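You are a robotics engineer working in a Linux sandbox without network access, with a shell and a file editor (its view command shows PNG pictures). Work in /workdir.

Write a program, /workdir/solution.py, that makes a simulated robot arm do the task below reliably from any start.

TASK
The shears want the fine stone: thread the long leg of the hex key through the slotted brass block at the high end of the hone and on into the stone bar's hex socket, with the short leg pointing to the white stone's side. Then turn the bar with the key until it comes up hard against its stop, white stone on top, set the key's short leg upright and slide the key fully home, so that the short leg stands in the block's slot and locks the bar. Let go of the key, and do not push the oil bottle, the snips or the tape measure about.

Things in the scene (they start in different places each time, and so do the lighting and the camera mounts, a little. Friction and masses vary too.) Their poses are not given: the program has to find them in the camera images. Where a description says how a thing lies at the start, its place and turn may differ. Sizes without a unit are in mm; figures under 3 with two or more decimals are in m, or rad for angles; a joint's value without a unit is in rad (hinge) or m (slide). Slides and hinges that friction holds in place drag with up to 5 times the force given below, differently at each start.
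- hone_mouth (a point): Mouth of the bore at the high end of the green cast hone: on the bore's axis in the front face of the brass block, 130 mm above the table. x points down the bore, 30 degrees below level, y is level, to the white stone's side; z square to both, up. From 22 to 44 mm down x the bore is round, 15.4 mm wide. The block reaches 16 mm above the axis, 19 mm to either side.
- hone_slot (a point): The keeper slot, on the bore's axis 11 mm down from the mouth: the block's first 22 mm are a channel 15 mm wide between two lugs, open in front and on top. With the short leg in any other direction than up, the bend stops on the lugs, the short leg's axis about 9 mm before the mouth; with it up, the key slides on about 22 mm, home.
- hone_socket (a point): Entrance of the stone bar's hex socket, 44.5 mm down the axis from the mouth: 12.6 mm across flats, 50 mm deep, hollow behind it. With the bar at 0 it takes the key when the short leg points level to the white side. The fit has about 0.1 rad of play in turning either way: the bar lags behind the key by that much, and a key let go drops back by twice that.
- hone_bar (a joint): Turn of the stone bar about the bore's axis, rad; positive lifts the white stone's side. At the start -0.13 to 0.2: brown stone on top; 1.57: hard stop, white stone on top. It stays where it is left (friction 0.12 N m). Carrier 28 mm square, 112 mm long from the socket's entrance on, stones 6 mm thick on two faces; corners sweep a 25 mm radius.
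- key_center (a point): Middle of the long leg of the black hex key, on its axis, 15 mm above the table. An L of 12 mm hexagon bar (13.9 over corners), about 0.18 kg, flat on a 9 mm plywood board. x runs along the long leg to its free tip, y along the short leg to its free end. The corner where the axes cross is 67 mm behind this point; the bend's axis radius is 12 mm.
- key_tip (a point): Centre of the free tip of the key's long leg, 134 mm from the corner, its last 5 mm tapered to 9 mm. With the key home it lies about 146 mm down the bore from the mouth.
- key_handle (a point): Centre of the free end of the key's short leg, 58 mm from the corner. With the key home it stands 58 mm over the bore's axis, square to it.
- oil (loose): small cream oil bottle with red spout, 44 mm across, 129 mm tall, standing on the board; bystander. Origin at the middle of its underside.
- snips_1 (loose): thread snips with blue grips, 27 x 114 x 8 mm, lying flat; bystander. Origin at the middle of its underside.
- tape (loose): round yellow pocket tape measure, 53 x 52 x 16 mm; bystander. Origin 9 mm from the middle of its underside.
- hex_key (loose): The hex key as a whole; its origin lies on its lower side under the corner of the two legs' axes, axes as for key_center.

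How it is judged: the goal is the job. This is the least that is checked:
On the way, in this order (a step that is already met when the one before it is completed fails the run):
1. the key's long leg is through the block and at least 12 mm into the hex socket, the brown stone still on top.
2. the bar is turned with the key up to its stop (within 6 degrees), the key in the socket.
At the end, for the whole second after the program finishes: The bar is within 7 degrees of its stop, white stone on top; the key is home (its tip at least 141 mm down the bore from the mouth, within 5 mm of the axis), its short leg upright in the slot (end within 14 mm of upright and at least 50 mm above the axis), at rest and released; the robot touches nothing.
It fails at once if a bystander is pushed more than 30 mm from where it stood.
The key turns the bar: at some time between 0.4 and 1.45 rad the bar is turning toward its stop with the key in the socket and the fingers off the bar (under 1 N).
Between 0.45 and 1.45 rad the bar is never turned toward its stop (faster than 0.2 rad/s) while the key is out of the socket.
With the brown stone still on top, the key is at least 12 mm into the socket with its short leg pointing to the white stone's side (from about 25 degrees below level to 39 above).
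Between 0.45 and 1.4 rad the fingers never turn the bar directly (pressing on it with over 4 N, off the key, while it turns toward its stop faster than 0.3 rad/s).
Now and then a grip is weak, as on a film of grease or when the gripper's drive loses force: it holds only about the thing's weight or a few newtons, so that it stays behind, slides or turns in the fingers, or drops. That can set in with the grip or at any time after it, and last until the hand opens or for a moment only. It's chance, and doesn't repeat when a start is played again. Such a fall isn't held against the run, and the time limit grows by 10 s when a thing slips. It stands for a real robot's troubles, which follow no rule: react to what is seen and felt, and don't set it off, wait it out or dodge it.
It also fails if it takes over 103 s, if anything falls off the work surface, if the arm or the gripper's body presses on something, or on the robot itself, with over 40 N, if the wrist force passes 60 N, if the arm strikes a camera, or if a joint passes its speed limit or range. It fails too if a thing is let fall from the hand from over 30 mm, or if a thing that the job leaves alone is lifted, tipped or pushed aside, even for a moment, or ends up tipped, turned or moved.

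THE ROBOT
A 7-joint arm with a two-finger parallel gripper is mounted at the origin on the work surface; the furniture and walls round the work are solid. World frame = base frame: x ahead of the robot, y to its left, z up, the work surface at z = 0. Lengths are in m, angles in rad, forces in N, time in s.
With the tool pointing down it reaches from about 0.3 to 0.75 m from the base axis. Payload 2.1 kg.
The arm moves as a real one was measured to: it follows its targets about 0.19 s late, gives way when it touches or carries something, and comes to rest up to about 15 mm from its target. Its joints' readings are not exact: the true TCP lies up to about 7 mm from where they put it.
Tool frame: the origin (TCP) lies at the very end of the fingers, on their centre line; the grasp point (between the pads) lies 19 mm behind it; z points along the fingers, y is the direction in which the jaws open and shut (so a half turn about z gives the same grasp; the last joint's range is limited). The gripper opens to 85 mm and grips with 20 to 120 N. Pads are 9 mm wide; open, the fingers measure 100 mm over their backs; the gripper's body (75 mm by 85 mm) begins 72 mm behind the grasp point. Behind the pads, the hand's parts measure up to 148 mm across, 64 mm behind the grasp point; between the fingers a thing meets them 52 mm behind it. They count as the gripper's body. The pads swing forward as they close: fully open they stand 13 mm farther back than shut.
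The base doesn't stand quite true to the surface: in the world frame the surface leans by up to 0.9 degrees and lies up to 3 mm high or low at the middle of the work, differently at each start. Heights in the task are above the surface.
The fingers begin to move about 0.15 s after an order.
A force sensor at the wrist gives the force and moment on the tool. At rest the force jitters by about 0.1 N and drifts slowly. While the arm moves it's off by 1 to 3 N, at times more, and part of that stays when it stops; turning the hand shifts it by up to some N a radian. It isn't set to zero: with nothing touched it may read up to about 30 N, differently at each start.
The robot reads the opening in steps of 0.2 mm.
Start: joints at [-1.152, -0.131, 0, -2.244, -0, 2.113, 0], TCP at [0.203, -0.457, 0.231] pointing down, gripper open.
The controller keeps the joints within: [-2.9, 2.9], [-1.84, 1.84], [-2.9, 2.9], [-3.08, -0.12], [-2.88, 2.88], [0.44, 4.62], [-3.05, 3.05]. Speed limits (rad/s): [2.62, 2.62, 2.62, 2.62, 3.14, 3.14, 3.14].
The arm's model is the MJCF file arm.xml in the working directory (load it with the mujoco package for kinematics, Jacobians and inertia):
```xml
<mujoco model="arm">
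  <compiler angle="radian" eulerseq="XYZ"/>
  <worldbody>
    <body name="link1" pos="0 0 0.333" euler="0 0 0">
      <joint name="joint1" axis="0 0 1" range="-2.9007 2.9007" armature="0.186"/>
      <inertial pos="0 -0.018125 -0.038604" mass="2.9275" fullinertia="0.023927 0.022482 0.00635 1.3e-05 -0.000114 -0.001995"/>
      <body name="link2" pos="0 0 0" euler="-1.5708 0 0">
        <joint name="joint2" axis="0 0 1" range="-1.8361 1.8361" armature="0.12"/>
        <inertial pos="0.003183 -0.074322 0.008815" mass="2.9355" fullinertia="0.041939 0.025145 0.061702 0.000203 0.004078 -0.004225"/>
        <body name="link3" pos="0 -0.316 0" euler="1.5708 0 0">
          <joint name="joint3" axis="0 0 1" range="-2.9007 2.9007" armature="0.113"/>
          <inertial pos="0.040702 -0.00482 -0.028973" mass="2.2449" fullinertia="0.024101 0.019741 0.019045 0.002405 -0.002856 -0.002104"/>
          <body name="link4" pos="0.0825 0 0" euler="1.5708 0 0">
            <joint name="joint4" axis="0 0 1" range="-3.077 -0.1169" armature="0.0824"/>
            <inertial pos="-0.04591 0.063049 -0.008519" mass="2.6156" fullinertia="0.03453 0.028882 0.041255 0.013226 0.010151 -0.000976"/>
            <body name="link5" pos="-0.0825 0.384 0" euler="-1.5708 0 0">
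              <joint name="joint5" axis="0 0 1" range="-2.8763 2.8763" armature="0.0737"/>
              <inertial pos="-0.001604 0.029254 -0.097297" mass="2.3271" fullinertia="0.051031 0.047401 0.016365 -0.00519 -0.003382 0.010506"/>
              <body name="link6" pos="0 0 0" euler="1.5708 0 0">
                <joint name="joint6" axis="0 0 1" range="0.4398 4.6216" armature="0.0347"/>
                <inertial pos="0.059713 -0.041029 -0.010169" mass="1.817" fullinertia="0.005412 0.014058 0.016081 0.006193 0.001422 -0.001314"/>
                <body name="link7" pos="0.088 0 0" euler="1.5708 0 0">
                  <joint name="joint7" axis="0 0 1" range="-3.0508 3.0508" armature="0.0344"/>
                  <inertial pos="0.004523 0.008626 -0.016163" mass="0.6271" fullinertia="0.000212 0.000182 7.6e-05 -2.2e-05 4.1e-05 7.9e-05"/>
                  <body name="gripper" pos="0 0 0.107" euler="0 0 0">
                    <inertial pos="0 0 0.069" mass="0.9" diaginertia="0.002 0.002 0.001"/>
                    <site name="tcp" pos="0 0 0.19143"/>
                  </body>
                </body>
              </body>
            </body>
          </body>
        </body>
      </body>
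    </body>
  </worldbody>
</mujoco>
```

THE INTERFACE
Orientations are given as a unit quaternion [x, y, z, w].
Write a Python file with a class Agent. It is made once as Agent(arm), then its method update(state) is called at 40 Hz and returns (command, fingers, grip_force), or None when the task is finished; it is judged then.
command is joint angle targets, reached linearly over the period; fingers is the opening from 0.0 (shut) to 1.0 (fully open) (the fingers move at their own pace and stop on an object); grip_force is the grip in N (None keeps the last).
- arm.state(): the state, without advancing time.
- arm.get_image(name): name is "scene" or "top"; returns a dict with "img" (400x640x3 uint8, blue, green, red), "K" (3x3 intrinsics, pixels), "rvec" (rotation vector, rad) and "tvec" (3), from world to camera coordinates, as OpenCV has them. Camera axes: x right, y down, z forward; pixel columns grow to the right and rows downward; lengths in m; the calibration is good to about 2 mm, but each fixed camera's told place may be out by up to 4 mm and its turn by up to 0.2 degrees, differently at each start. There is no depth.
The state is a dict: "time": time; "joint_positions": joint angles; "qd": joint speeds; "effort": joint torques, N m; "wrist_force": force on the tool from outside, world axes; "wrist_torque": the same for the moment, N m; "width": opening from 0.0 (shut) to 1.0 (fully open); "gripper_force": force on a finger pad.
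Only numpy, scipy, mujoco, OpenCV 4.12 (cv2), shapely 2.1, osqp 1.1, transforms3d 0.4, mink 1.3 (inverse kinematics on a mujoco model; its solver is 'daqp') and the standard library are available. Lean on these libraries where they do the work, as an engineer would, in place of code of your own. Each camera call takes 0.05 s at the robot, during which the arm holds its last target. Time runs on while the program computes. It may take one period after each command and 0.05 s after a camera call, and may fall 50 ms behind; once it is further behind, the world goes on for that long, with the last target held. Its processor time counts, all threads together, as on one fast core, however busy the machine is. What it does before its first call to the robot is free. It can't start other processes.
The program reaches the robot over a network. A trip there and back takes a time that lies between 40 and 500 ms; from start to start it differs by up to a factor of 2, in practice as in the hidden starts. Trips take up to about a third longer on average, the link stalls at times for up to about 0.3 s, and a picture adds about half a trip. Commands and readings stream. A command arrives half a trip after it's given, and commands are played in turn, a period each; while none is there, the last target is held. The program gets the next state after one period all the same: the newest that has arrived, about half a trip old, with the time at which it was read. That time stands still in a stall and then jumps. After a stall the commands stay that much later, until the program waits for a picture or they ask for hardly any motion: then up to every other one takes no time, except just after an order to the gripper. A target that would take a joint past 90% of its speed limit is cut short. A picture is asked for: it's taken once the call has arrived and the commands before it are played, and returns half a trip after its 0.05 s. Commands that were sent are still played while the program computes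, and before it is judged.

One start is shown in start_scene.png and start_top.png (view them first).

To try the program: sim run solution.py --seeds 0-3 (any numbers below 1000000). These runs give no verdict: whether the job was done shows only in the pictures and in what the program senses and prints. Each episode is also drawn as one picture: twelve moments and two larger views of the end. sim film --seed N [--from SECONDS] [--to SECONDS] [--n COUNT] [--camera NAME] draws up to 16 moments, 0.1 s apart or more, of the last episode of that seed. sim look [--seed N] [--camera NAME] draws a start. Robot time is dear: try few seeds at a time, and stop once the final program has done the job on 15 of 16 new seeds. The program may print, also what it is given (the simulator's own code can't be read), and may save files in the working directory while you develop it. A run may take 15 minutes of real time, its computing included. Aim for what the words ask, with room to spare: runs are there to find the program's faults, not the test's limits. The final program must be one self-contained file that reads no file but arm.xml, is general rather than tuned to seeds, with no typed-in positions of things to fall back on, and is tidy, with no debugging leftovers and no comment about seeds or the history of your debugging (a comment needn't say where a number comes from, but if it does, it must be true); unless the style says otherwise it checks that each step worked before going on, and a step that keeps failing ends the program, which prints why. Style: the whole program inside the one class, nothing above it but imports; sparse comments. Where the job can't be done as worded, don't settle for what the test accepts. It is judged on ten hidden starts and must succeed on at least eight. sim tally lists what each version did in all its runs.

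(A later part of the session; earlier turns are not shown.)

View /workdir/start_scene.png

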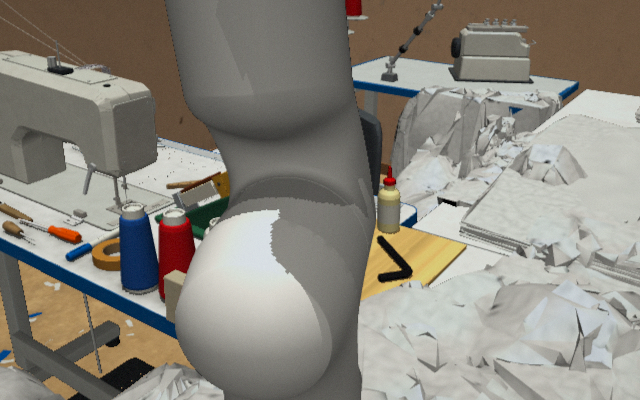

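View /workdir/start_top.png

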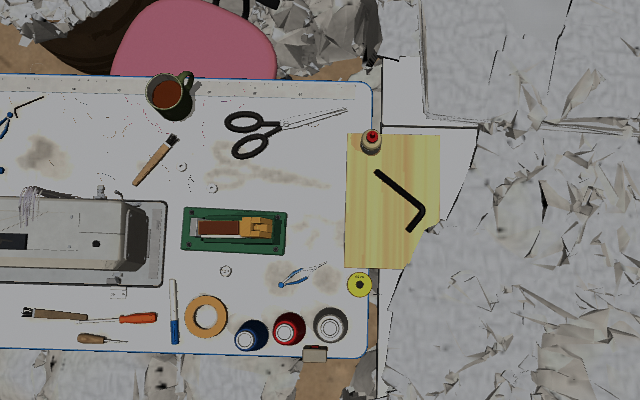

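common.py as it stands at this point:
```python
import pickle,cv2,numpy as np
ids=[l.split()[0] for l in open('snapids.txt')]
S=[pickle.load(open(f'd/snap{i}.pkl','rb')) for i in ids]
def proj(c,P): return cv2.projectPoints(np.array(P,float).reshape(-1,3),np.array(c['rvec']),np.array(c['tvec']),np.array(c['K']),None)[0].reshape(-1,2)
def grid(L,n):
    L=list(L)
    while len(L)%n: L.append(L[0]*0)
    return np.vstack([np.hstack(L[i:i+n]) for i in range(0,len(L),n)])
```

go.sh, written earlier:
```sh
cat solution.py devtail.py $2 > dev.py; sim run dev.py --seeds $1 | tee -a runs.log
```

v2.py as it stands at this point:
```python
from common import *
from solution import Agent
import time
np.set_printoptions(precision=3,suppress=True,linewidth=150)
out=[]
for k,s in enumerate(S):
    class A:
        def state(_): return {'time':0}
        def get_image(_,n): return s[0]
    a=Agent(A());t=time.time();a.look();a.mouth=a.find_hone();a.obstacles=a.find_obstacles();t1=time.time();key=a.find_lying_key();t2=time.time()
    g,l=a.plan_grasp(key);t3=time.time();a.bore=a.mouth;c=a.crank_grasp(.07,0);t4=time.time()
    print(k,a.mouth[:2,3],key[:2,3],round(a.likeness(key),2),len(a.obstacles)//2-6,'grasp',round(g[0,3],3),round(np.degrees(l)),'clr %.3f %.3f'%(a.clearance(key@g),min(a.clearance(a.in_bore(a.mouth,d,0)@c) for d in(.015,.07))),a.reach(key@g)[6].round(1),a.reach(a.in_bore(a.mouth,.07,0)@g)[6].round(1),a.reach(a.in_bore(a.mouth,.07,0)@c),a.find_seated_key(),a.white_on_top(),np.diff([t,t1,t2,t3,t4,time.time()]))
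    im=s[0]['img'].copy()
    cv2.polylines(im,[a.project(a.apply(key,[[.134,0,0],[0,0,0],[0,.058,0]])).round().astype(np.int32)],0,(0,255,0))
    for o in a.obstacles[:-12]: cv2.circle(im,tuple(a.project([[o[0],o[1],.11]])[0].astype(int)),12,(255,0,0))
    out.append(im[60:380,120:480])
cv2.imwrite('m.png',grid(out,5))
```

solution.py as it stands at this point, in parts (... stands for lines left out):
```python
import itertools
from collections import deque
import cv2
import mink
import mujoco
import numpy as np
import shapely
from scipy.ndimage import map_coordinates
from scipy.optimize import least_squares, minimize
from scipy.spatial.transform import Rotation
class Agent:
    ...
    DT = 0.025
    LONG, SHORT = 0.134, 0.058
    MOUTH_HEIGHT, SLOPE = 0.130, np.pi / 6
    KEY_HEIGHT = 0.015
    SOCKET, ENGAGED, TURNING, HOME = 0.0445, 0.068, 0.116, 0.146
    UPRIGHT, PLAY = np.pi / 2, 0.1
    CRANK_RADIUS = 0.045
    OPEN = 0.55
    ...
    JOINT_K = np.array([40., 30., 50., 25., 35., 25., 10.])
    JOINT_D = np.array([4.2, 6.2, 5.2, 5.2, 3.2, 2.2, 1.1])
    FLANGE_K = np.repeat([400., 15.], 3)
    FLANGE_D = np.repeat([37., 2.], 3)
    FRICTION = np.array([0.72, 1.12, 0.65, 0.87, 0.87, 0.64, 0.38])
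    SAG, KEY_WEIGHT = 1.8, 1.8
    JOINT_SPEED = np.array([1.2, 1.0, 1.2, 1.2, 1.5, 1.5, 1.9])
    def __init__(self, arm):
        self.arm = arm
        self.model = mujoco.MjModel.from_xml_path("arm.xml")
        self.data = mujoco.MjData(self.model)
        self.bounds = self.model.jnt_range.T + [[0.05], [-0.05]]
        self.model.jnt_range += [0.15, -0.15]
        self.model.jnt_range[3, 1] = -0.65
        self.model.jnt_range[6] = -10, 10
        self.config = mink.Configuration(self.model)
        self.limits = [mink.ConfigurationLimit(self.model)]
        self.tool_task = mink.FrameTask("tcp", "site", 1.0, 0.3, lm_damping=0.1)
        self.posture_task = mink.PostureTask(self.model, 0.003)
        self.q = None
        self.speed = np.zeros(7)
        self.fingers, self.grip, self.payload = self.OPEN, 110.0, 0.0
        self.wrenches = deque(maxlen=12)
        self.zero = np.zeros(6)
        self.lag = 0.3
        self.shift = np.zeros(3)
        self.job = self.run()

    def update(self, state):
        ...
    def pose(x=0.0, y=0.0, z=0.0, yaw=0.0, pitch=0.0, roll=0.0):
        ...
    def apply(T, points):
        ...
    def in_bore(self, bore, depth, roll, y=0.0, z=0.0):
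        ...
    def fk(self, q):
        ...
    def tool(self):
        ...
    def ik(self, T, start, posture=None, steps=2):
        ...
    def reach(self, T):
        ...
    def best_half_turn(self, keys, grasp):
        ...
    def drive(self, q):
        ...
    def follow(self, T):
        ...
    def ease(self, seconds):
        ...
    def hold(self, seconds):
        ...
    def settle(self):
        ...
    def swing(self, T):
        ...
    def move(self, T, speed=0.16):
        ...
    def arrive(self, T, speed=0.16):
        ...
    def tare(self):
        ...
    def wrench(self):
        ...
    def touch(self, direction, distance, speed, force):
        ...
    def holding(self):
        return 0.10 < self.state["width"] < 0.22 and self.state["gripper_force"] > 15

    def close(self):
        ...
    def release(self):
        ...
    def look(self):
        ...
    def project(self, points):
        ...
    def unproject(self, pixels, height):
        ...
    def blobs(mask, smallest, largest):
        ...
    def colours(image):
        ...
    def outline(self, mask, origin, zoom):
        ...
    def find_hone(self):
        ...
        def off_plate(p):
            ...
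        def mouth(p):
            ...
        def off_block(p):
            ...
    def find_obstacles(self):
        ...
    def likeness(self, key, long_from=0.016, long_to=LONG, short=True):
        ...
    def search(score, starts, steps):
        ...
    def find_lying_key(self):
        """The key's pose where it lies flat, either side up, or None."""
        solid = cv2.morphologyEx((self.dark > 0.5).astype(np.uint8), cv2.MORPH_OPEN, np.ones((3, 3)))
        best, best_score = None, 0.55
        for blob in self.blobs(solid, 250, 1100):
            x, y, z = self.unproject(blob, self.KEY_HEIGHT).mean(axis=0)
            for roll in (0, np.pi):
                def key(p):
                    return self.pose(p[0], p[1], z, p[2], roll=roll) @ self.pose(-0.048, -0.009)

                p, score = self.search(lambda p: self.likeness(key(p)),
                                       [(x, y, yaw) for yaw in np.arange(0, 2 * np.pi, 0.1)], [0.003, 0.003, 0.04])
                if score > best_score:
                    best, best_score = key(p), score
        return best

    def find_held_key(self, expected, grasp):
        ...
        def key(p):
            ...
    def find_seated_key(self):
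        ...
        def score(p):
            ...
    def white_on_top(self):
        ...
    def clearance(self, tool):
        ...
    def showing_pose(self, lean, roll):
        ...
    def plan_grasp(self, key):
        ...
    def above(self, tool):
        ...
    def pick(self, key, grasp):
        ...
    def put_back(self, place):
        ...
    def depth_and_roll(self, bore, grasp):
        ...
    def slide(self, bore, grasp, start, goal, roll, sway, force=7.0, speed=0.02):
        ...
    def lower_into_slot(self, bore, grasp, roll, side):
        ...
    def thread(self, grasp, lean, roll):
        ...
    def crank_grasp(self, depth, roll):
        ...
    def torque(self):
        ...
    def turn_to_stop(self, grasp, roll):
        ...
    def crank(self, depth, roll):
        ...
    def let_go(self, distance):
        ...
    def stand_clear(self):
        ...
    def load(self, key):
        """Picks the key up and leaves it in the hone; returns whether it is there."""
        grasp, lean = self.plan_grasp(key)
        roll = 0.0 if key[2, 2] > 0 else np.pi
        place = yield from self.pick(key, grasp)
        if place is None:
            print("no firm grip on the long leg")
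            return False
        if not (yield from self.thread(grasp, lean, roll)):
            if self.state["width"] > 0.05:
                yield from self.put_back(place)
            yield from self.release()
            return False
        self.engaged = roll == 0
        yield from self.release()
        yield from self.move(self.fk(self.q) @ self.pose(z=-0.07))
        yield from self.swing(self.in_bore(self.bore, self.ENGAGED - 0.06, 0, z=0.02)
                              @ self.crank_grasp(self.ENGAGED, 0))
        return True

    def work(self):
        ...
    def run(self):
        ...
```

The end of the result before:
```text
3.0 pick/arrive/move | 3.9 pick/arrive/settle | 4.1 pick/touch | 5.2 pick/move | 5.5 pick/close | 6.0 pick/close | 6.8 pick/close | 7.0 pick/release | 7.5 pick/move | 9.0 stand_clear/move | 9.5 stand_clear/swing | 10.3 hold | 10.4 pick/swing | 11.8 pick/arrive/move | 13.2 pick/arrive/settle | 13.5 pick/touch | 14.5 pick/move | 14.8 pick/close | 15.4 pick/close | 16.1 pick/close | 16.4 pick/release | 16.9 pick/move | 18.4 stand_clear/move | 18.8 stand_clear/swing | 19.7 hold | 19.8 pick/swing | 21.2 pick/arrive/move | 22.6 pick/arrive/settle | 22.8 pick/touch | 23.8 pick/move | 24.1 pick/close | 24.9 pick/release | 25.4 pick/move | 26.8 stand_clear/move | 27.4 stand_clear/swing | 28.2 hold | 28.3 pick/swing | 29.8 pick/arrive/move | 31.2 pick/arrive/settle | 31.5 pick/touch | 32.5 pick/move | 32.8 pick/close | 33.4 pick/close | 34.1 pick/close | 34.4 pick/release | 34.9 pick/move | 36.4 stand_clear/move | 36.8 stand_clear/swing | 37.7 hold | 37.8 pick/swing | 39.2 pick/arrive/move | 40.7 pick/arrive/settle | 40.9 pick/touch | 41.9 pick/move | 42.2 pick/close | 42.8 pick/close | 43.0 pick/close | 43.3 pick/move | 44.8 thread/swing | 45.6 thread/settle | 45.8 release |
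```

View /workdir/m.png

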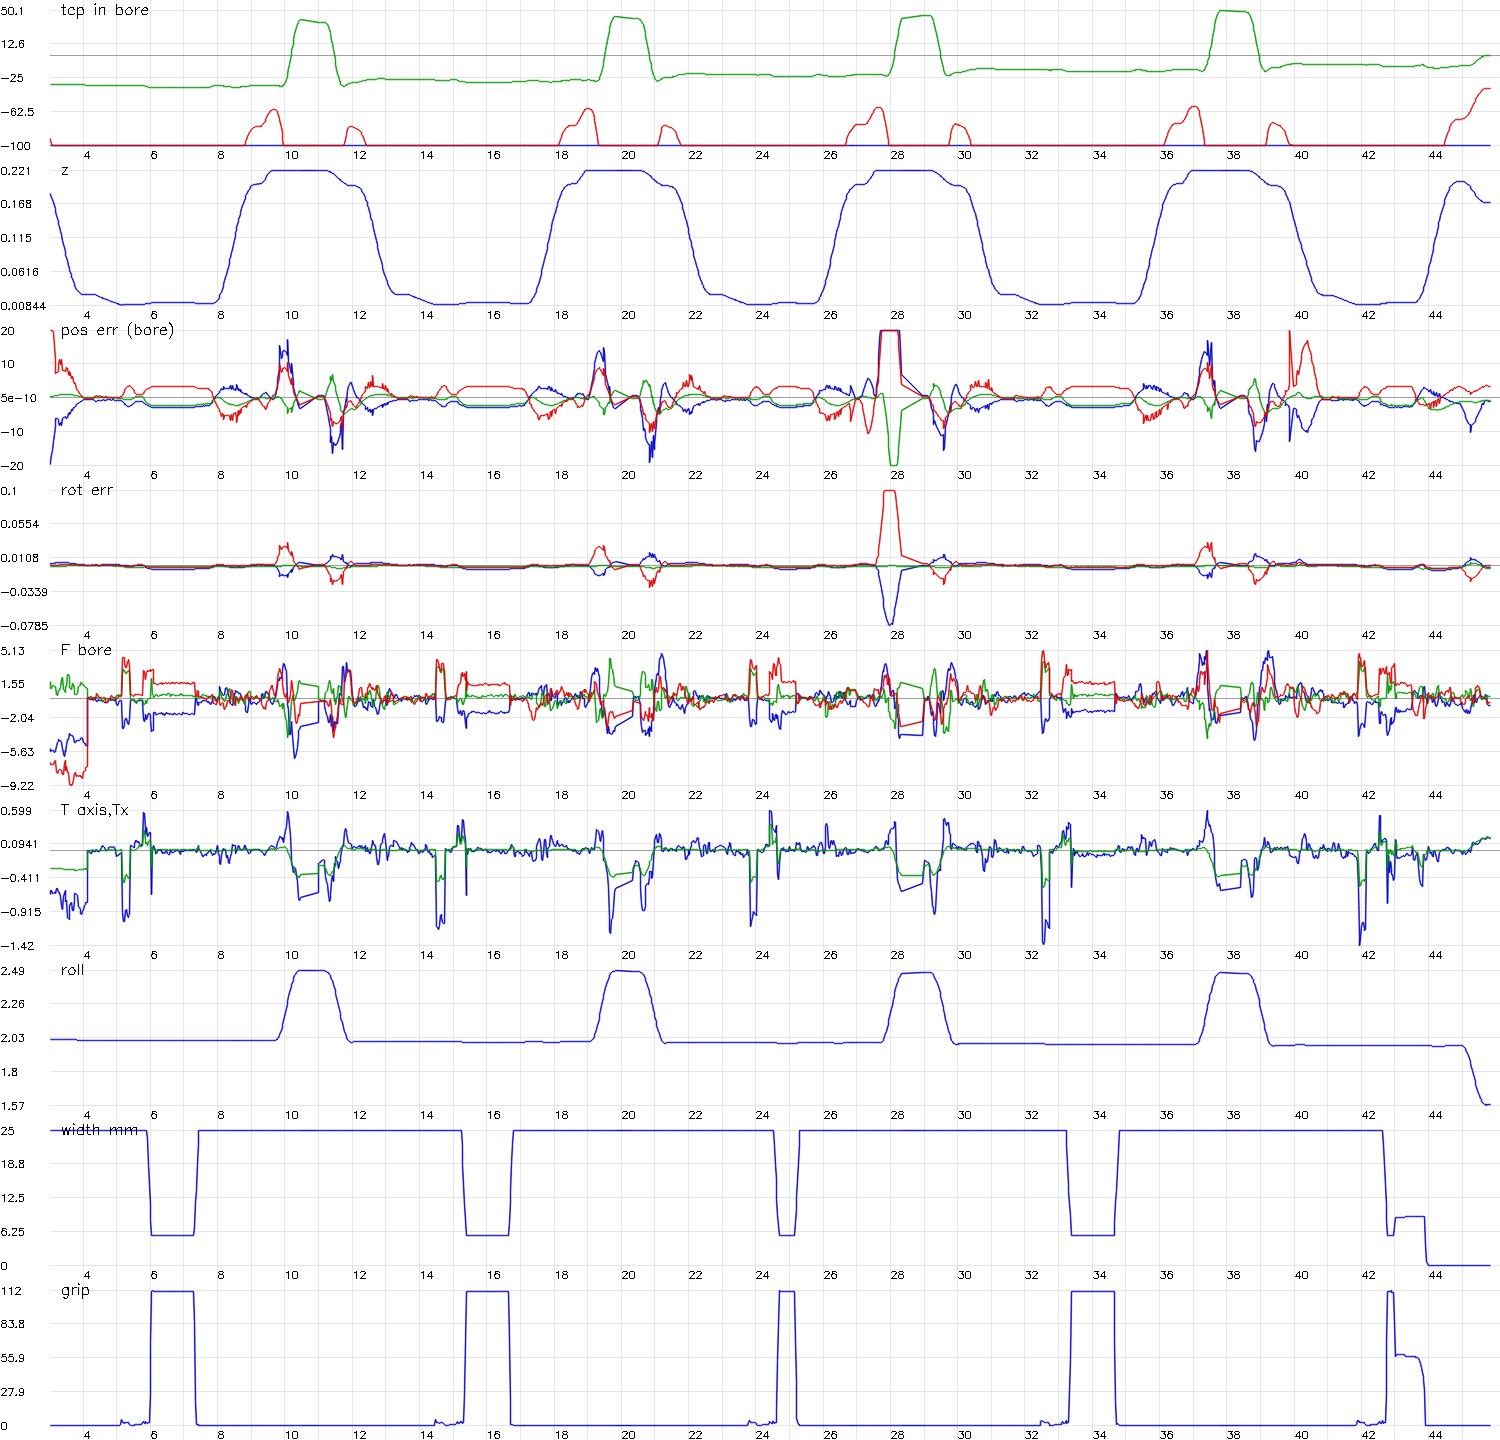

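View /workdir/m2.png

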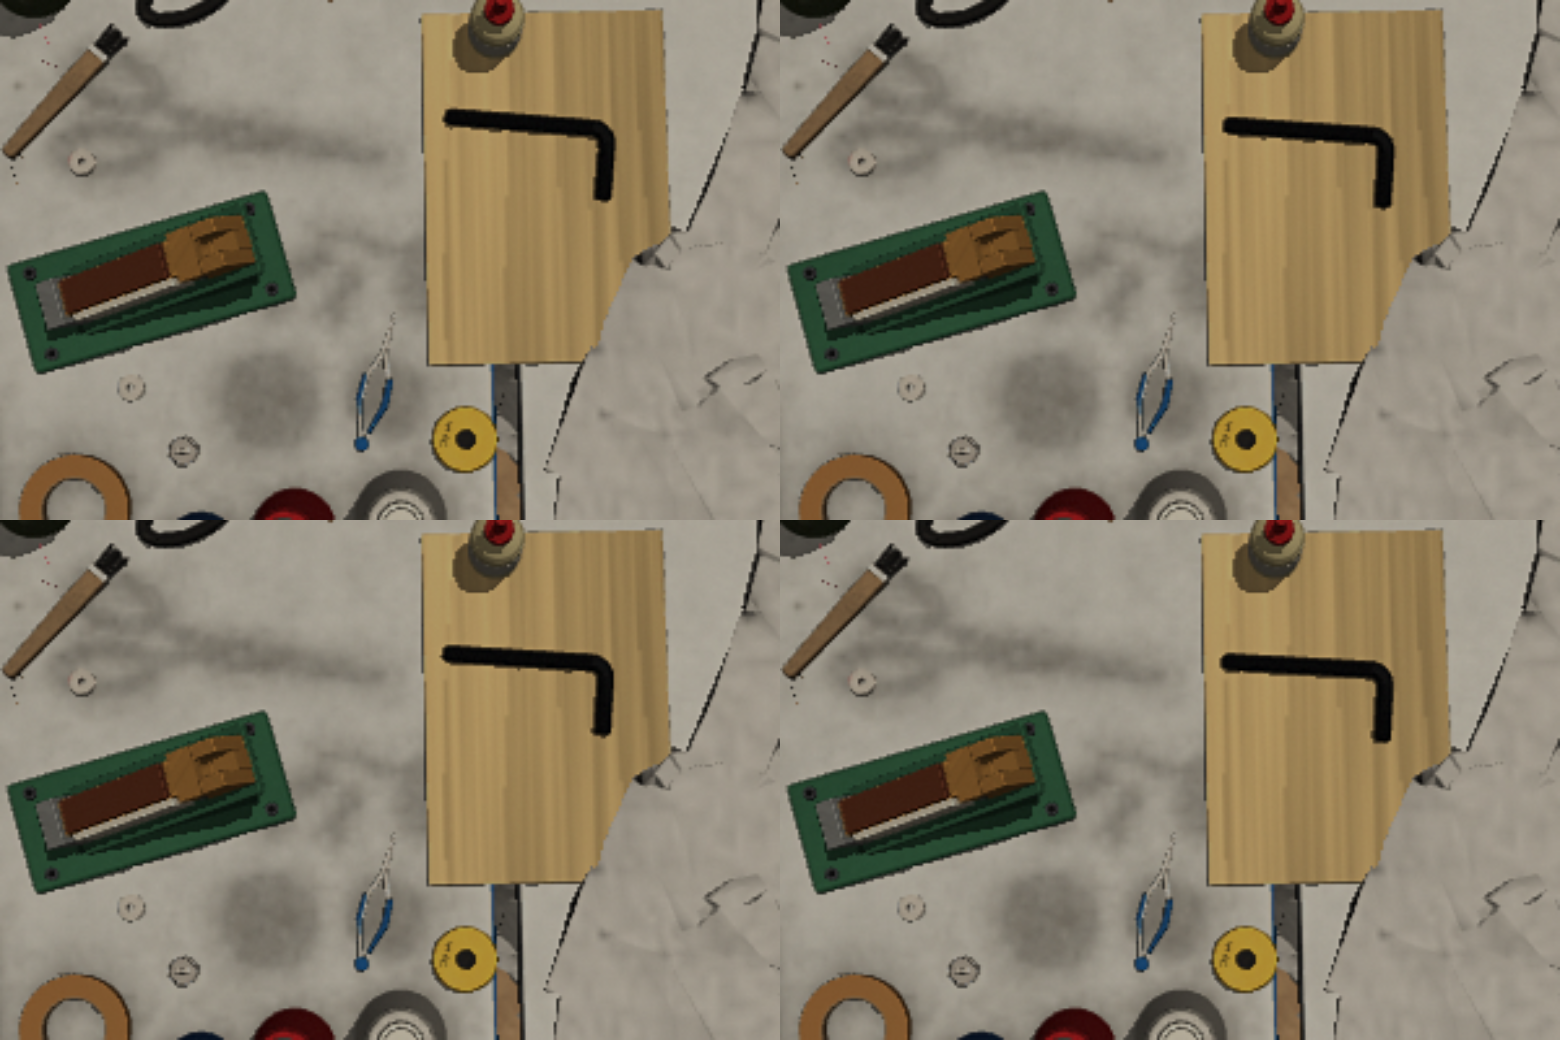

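```bash
cd /workdir; python - <<'E'
s=open('solution.py').read()
s=s.replace('''return 0.10 < self.state["width"] < 0.22 and self.state["gripper_force"] > 15''','''return self.state["width"] < 0.22 and self.state["gripper_force"] > 0.7 * self.grip''')
s=s.replace('''if self.state["width"] > 0.05:''','''if self.state["width"] > 0.02:''')
s=s.replace('110.0, 0.0','100.0, 0.0')
s=s.replace('''        solid = cv2.morphologyEx((self.dark > 0.5).astype(np.uint8), cv2.MORPH_OPEN, np.ones((3, 3)))
        best, best_score = None, 0.55
        for blob in self.blobs(solid, 250, 1100):
''','''        masks = [cv2.morphologyEx((self.dark > level).astype(np.uint8), cv2.MORPH_OPEN, np.ones((3, 3)))
                 for level in (0.45, 0.65)]
        best, best_score = None, 0.55
        for blob in [blob for mask in masks for blob in self.blobs(mask, 250, 1100)]:
''')
open('solution.py','w').write(s)
E
sed -i 's/^for k,s in enumerate(S):/for k,s in enumerate(S):/' v2.py; python v2.py | tail -5;  sh go.sh 1; python an.py 1
```

View /workdir/m.png

View /workdir/m2.png

```text
15 [0.518 0.396] [0.509 0.167] 0.86 2 grasp 0.044 20 clr 0.066 0.021 -1.5 -0.6 [ 0.562  0.088 -0.121 -2.475  1.872  2.379 -0.918] None False [0.038 0.309 0.023 0.007 0.113]
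16 [0.508 0.444] [0.612 0.205] 0.87 2 grasp 0.055 10 clr 0.013 0.021 0.6 2.5 [ 0.539  0.182 -0.086 -2.351  1.687  2.287 -0.852] None False [0.037 0.384 0.022 0.007 0.112]
17 [0.518 0.387] [0.459 0.268] 0.84 2 grasp 0.044 20 clr 0.024 0.021 2.2 -0.8 [ 0.364  0.188 -0.079 -2.342  1.487  2.149 -0.85 ] [0.121 1.554] False [0.04  0.406 0.021 0.007 0.107]
18 [0.488 0.464] [0.46  0.135] 0.88 2 grasp 0.044 20 clr 0.174 0.021 -0.3 -0.5 [ 0.741  0.116 -0.129 -2.432  2.013  2.459 -0.937] None False [0.035 0.26  0.021 0.007 0.109]
19 [0.466 0.428] [0.523 0.128] 0.9 2 grasp 0.044 20 clr 0.114 0.021 -0.4 -0.5 [ 0.679  0.021 -0.107 -2.556  2.012  2.442 -0.976] None False [0.037 0.233 0.022 0.007 0.11 ]
seed 1: ran (58.23 s, 1.21 s of it while the program computed)
  peaks (forces smoothed over 0.04 s; joint_speed as a share of its limit): {'wrist_N': 6.06, 'joint_speed': 0.61}
  printed:
    0.1 find_hone [0.481  0.4621 0.13  ]
    0.1 search (array([0.5784, 0.2082, 1.4622]), np.float64(0.85))
    0.1 search (array([0.5783, 0.2083, 1.4623]), np.float64(0.85))
    0.1 plan_grasp (array([ 0.044, -0.   , -0.005]), np.float64(0.35))
    9.1 search (array([0.0016, 0.0068, 0.0113]), np.float64(0.91))
    20.3 search (array([ 0.1051, -1.6719]), np.float64(0.76))
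    no firm grip on the short leg
    27.1 search (array([ 0.1053, -1.6605]), np.float64(0.76))
    no firm grip on the short leg
    33.1 search (array([ 0.1051, -1.6597]), np.float64(0.76))
    no firm grip on the short leg
    39.1 search (array([ 0.1052, -1.66  ]), np.float64(0.75))
    no firm grip on the short leg
    44.9 search (array([ 0.1052, -1.6595]), np.float64(0.76))
    no firm grip on the short leg
    50.7 search (array([ 0.1052, -1.66  ]), np.float64(0.75))
    no firm grip on the short leg
    56.5 search (array([ 0.1052, -1.66  ]), np.float64(0.76))
    giving up: too many failed tries
    log 3377548 shift [ 0.007   0.0002 -0.0003] lag 0.25
seed 1 drawn, picture: /workdir/pics/film_29_1.png
1 run
0.0 pick/swing | 2.6 pick/arrive/move | 3.9 pick/arrive/settle | 4.2 pick/touch | 5.2 pick/move | 5.6 pick/close | 6.4 pick/move | 7.8 thread/swing | 8.7 thread/settle | 8.9 thread/lower_into_slot/arrive/move | 10.2 thread/lower_into_slot/arrive/settle | 10.4 thread/lower_into_slot/touch | 13.2 thread/move | 13.5 thread/slide | 16.5 thread/settle | 16.7 thread/settle | 16.8 thread/move | 17.1 release | 17.6 move | 18.3 swing | 20.0 hold | 20.1 c/swing | 22.2 c/arrive/move | 23.2 c/arrive/settle | 23.4 c/close | 23.9 c/close | 24.6 c/close | 24.9 let_go/settle | 25.1 let_go/move | 25.5 let_go/release | 26.0 let_go/move | 26.7 hold | 26.8 c/swing | 28.1 c/arrive/move | 29.1 c/arrive/settle | 29.4 c/close | 29.9 c/close | 30.7 c/close | 30.9 let_go/settle | 31.2 let_go/move | 31.6 let_go/release | 32.1 let_go/move | 32.8 hold | 32.9 c/swing | 34.1 c/arrive/move | 35.1 c/arrive/settle | 35.3 c/close | 35.9 c/close | 36.7 c/close | 36.9 let_go/settle | 37.2 let_go/move | 37.5 let_go/release | 38.1 let_go/move | 38.7 hold | 38.9 c/swing | 40.0 c/arrive/move | 41.0 c/arrive/settle | 41.3 c/close | 41.8 c/close | 42.6 c/close | 42.8 let_go/settle | 43.1 let_go/move | 43.4 let_go/release | 43.9 let_go/move | 44.6 hold | 44.7 c/swing | 45.9 c/arrive/move | 46.9 c/arrive/settle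 | 47.1 c/close | 47.6 c/close | 48.4 c/close | 48.6 let_go/settle | 48.9 let_go/move | 49.2 let_go/release | 49.8 let_go/move | 50.4 hold | 50.5 c/swing | 51.7 c/arrive/move | 52.7 c/arrive/settle | 52.9 c/close | 53.5 c/close | 54.2 c/close | 54.5 let_go/settle | 54.7 let_go/move | 55.0 let_go/release | 55.5 let_go/move | 56.2 hold | 56.3  | 
Traceback (most recent call last):
  File "/workdir/v2.py", line 11, in <module>
    g,l=a.plan_grasp(key);t3=time.time();a.bore=a.mouth;c=a.crank_grasp(.07,0);t4=time.time()
        ~~~~~~~~~~~~^^^^^
  File "/workdir/solution.py", line 428, in plan_grasp
    roll = 0.0 if key[2, 2] > 0 else np.pi
                  ~~~^^^^^^
TypeError: 'NoneType' object is not subscriptable
```

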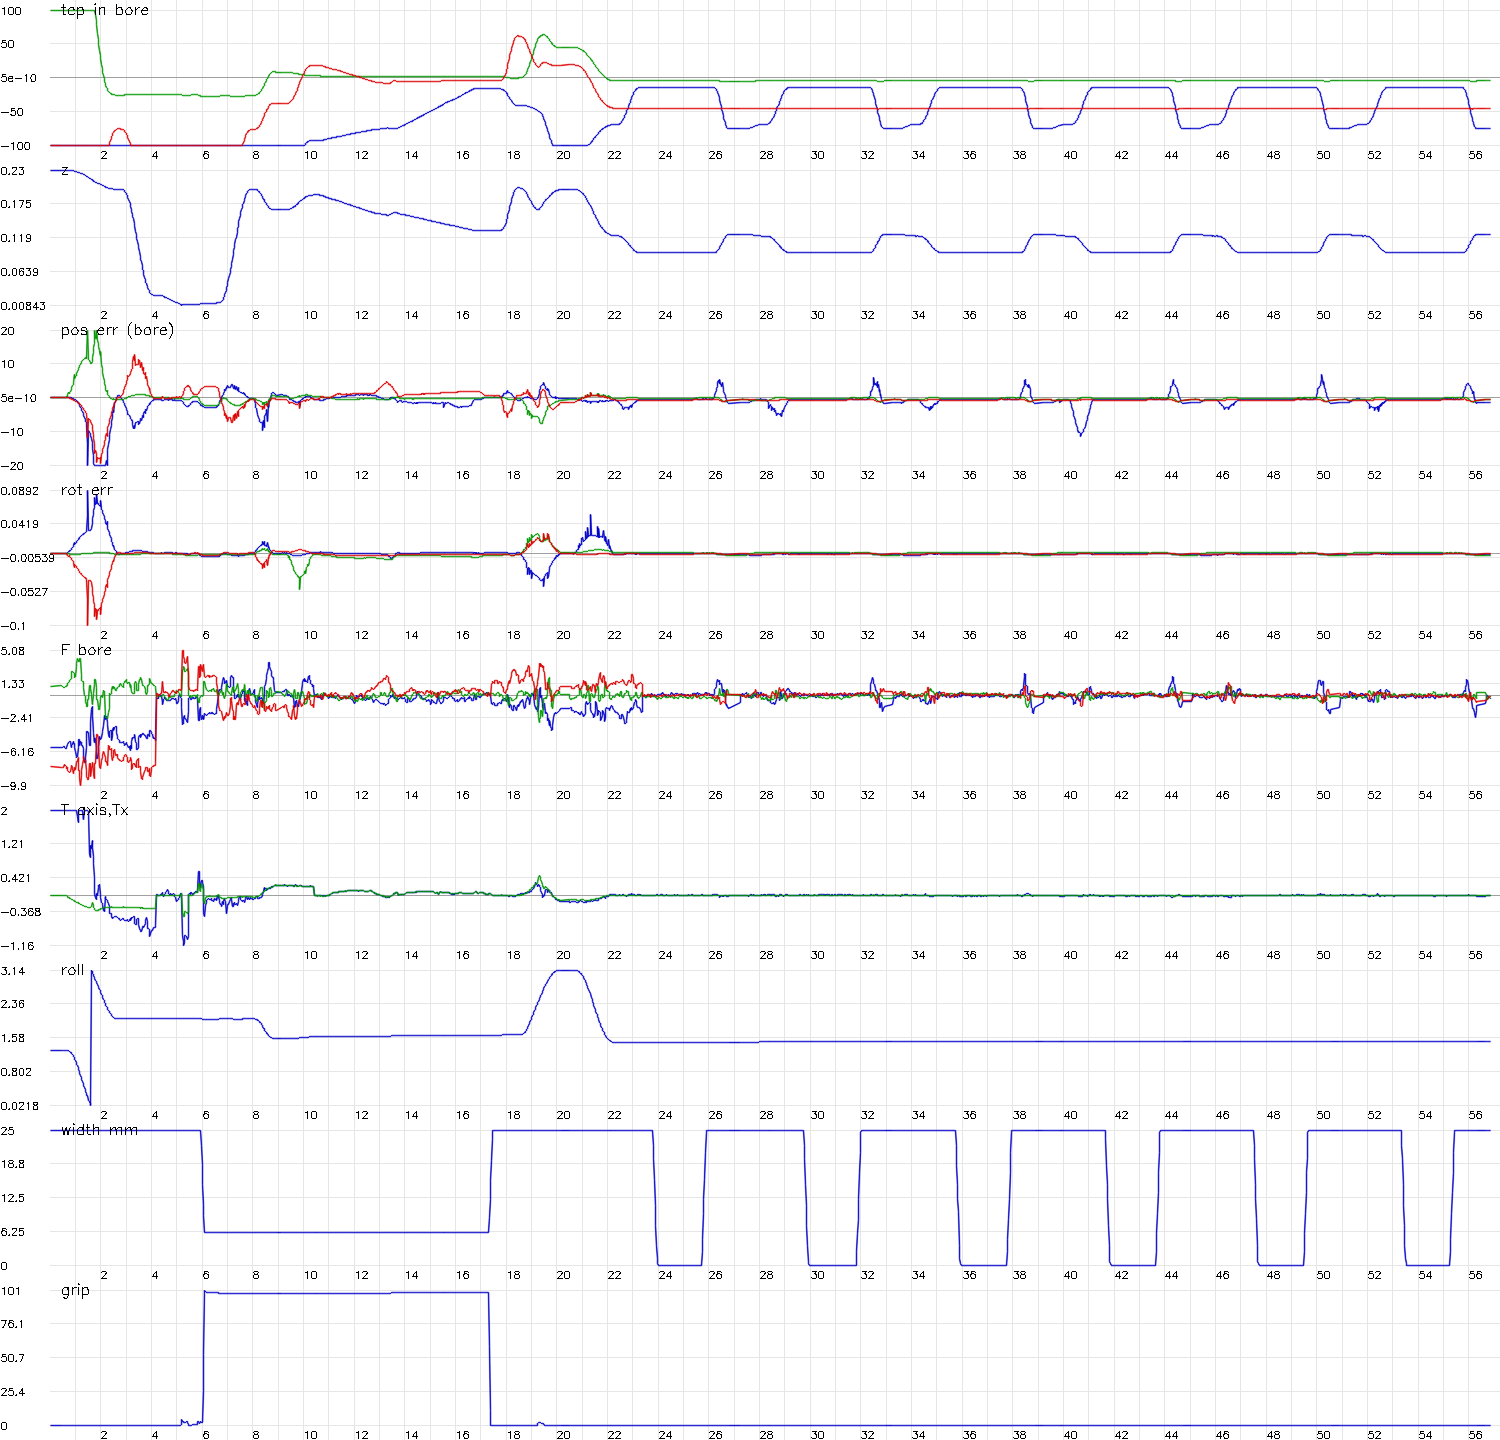

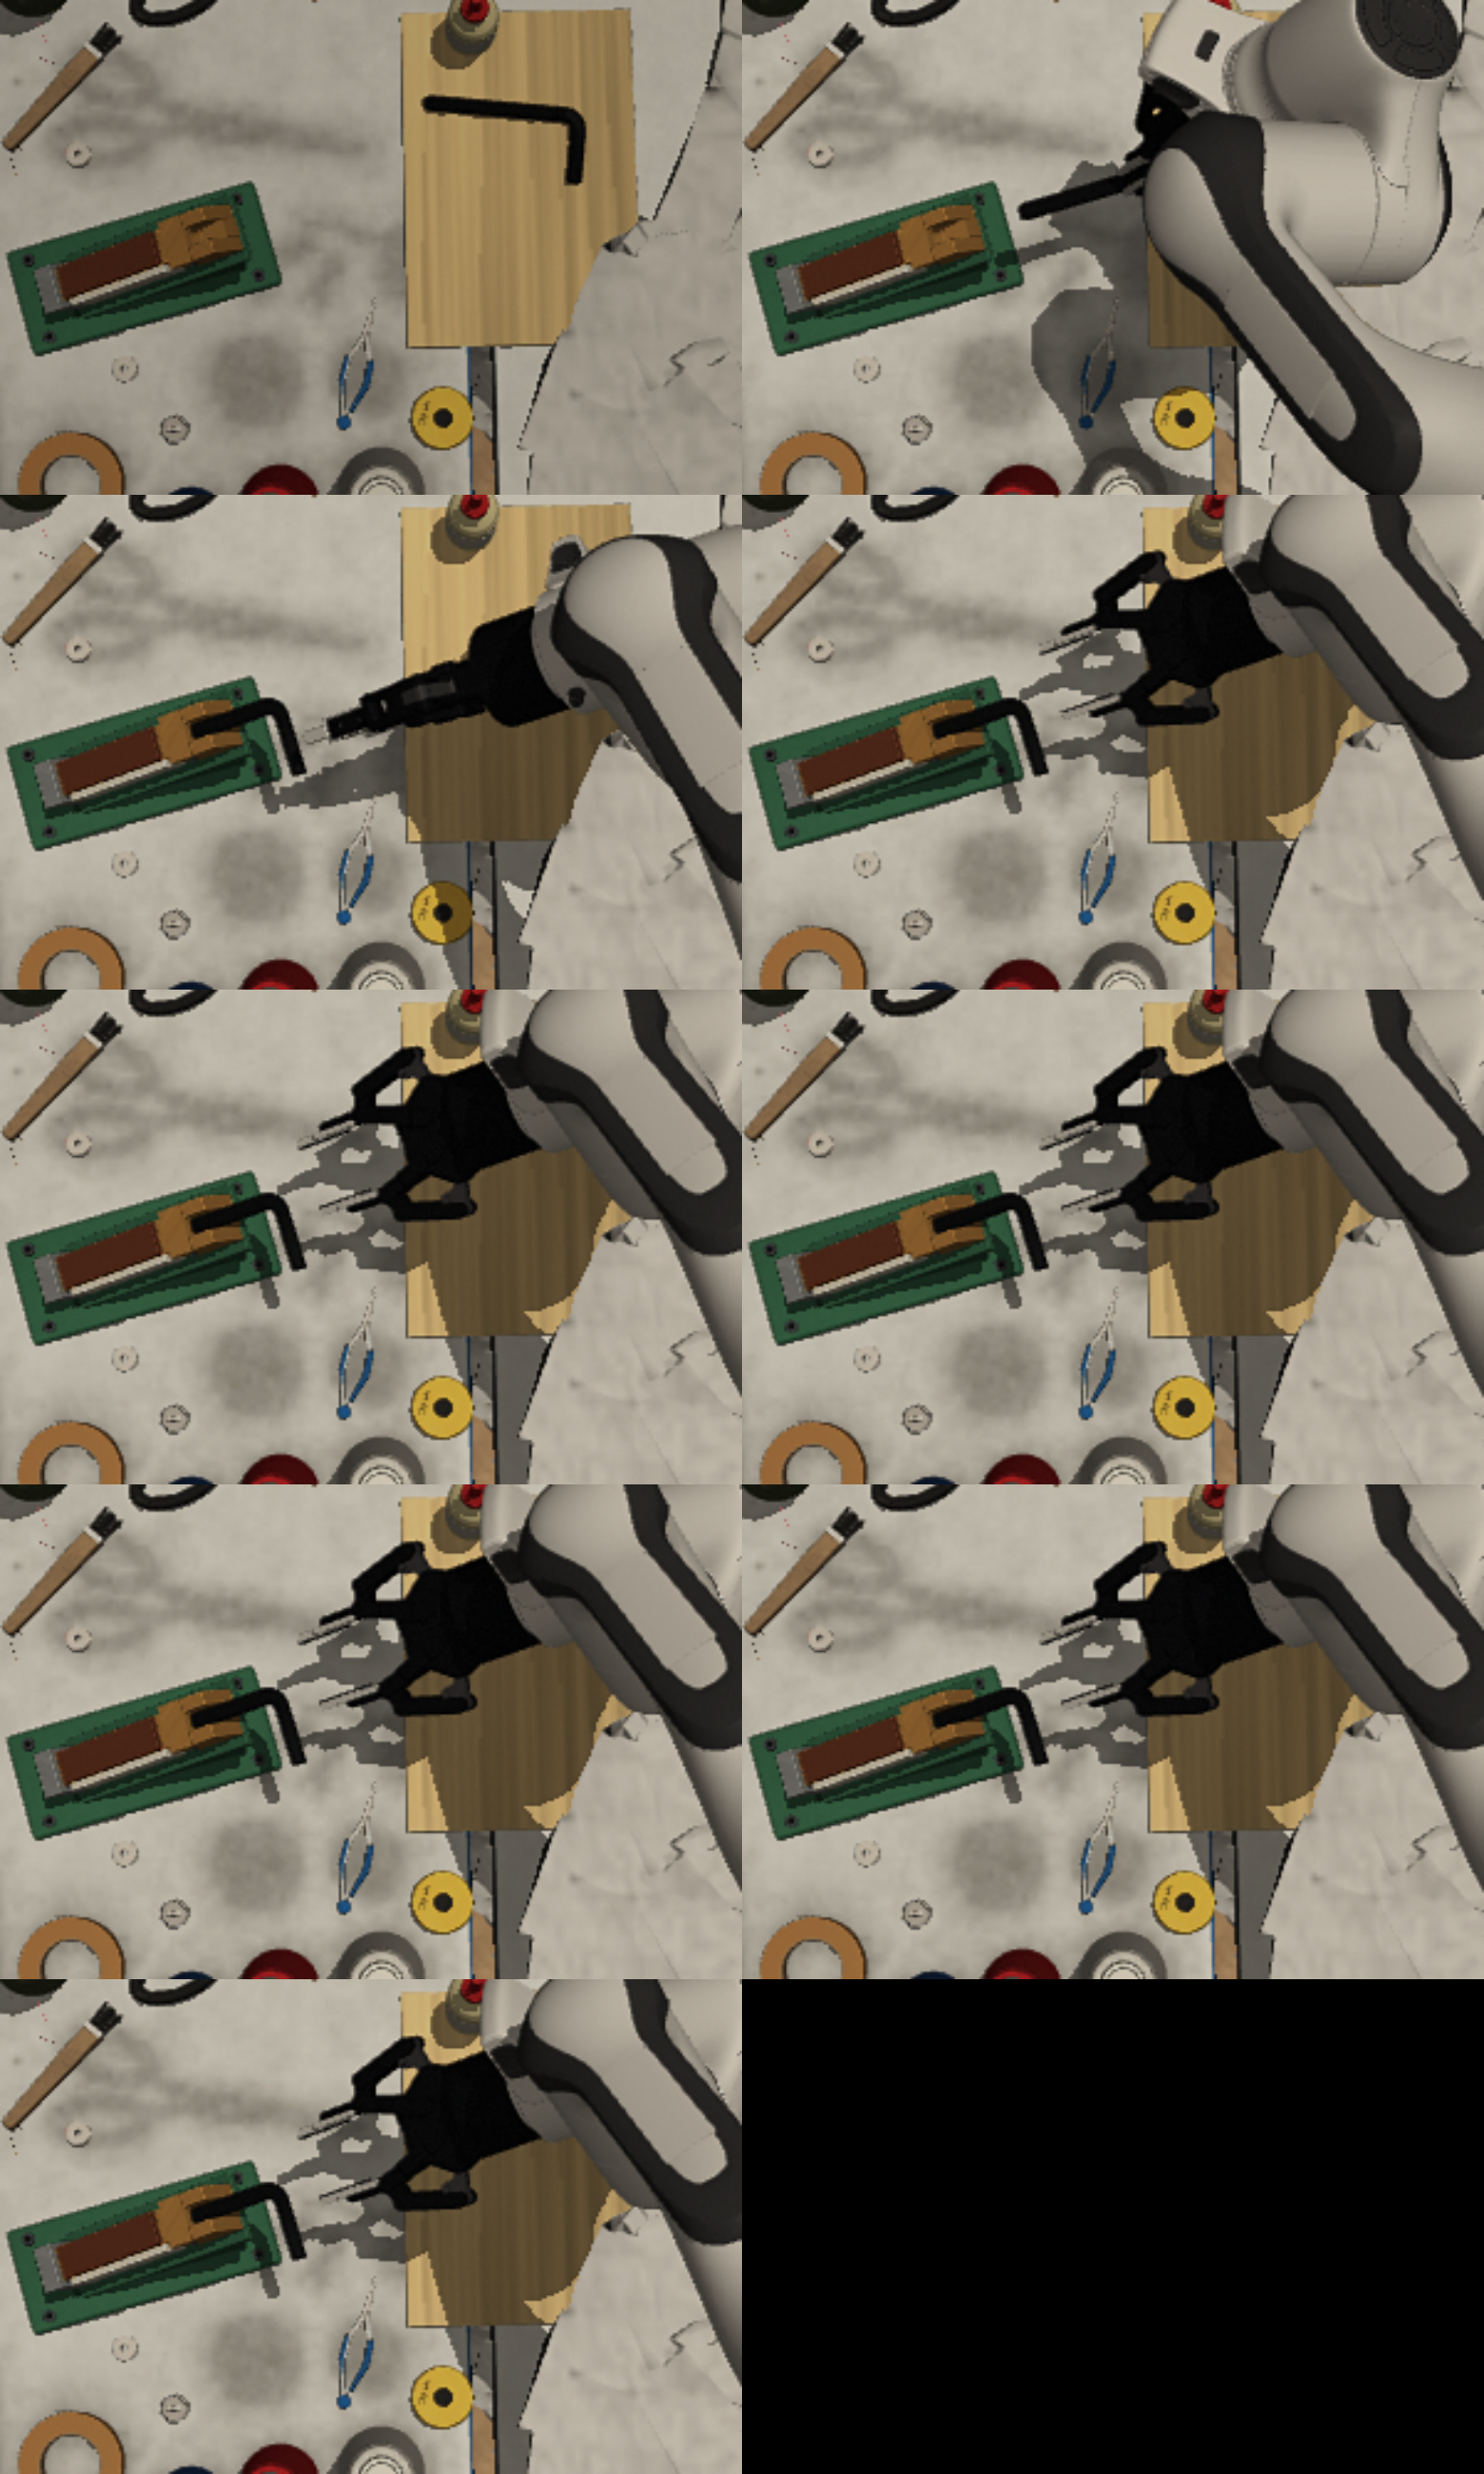

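```bash
cd /workdir; python an.py 1 9.5 17.5 >/dev/null; python - <<'E'
from common import *
from solution import Agent
class A:
    def state(_): return {'time':0}
    def get_image(_,n): return S[20][0]
a=Agent(A());a.look();f=a.search
def g(*x): r=f(*x);print(r);return r
a.search=g;a.find_lying_key()
print([len(b) for b in a.blobs(a.dark>.45,100,5000)],a.dark[235:250,395:405].round(1),a.image.max(2)[235:250,395:405].round())
E
```

View /workdir/m.png

```text
(array([0.49069828, 0.17802034, 3.79232312]), np.float64(0.5217689133445663))
(array([0.493631  , 0.18041081, 0.6534528 ]), np.float64(0.27010866346627893))
(array([ 0.72111521,  0.24218108, -0.00462828]), np.float64(0.2361681420408148))
(array([0.72337448, 0.24158572, 3.15048652]), np.float64(0.13005604904080792))
(array([0.55292033, 0.2970793 , 3.19440653]), np.float64(0.2401771468702003))
(array([0.55558691, 0.31300562, 3.0922255 ]), np.float64(0.25426464609223076))
(array([0.50396541, 0.62737723, 1.48217459]), np.float64(0.1523699531301826))
(array([0.50501708, 0.62657959, 4.52411254]), np.float64(0.22200093691784928))
(array([0.71537382, 0.73013081, 4.33651844]), np.float64(0.2793987562171173))
(array([0.69837465, 0.73389961, 4.31003087]), np.float64(0.28622332473589274))
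(array([0.28520008, 0.66061253, 1.7928142 ]), np.float64(0.1444850521838827))
(array([0.28861389, 0.66282252, 1.53650724]), np.float64(0.15431632660549086))
(array([0.50847428, 0.19181653, 3.79608902]), np.float64(0.3304090609716653))
(array([0.49593846, 0.18262277, 0.67418457]), np.float64(0.23112477276934734))
[1599, 863, 723, 682, 668, 489, 393, 390, 322, 299, 285, 258, 247, 233, 211, 205, 187, 160, 157, 123, 117, 116, 110, 108, 108, 107, 105, 103, 101] [[0.  0.  0.  0.  0.  0.  0.4 0.7 0.7 0.7]
 [0.  0.  0.  0.  0.1 0.  0.  0.6 0.7 0.7]
 [0.  0.  0.  0.  0.1 0.1 0.  0.  0.6 0.7]
 [0.  0.  0.  0.  0.1 0.1 0.  0.  0.  0.6]
 [0.  0.  0.  0.1 0.4 0.  0.  0.  0.  0.5]
 [0.1 0.1 0.1 0.3 0.1 0.  0.  0.  0.  0. ]
 [0.3 0.4 0.4 0.4 0.  0.  0.  0.  0.  0. ]
 [0.4 0.4 0.4 0.4 0.1 0.  0.  0.  0.  0. ]
 [0.4 0.4 0.4 0.4 0.1 0.  0.  0.  0.  0. ]
 [0.4 0.4 0.4 0.4 0.1 0.  0.  0.  0.  0. ]
 [0.4 0.4 0.4 0.1 0.  0.  0.  0.  0.  0. ]
 [0.4 0.4 0.4 0.1 0.  0.  0.  0.  0.  0. ]
 [0.4 0.4 0.4 0.1 0.  0.  0.  0.  0.  0. ]
 [0.4 0.4 0.4 0.1 0.1 0.  0.  0.  0.  0. ]
 [0.4 0.4 0.2 0.1 0.1 0.  0.  0.  0.  0. ]] [[ 87.  87.  87.  88.  87.  86.  54.  47.  48.  51.]
 [ 86.  87.  86.  87.  85.  86. 124.  56.  46.  48.]
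 [ 87.  88.  88.  86.  84.  83. 126. 134.  57.  46.]
 [ 86.  87.  87.  86.  84. 116. 129. 133. 135.  60.]
 [ 86.  87.  87.  87.  82. 125. 130. 130. 135.  68.]
 [ 86.  86.  88.  86. 119. 129. 132. 130. 132. 135.]
 [ 86.  87.  86.  84. 127. 131. 129. 130. 131. 133.]
 [ 87.  87.  88.  86. 126. 129. 129. 129. 129. 130.]
 [ 86.  87.  87.  85. 125. 130. 129. 130. 129. 131.]
 [ 87.  87.  86.  85. 124. 129. 130. 130. 130. 128.]
 [ 86.  87.  85. 124. 131. 129. 129. 128. 130. 129.]
 [ 87.  87.  85. 125. 129. 130. 128. 131. 131. 129.]
 [ 86.  87.  84. 122. 128. 129. 130. 129. 129. 128.]
 [ 85.  86.  85. 120. 126. 130. 130. 130. 129. 129.]
 [ 84.  85. 110. 118. 125. 130. 131. 130. 129. 129.]]
```

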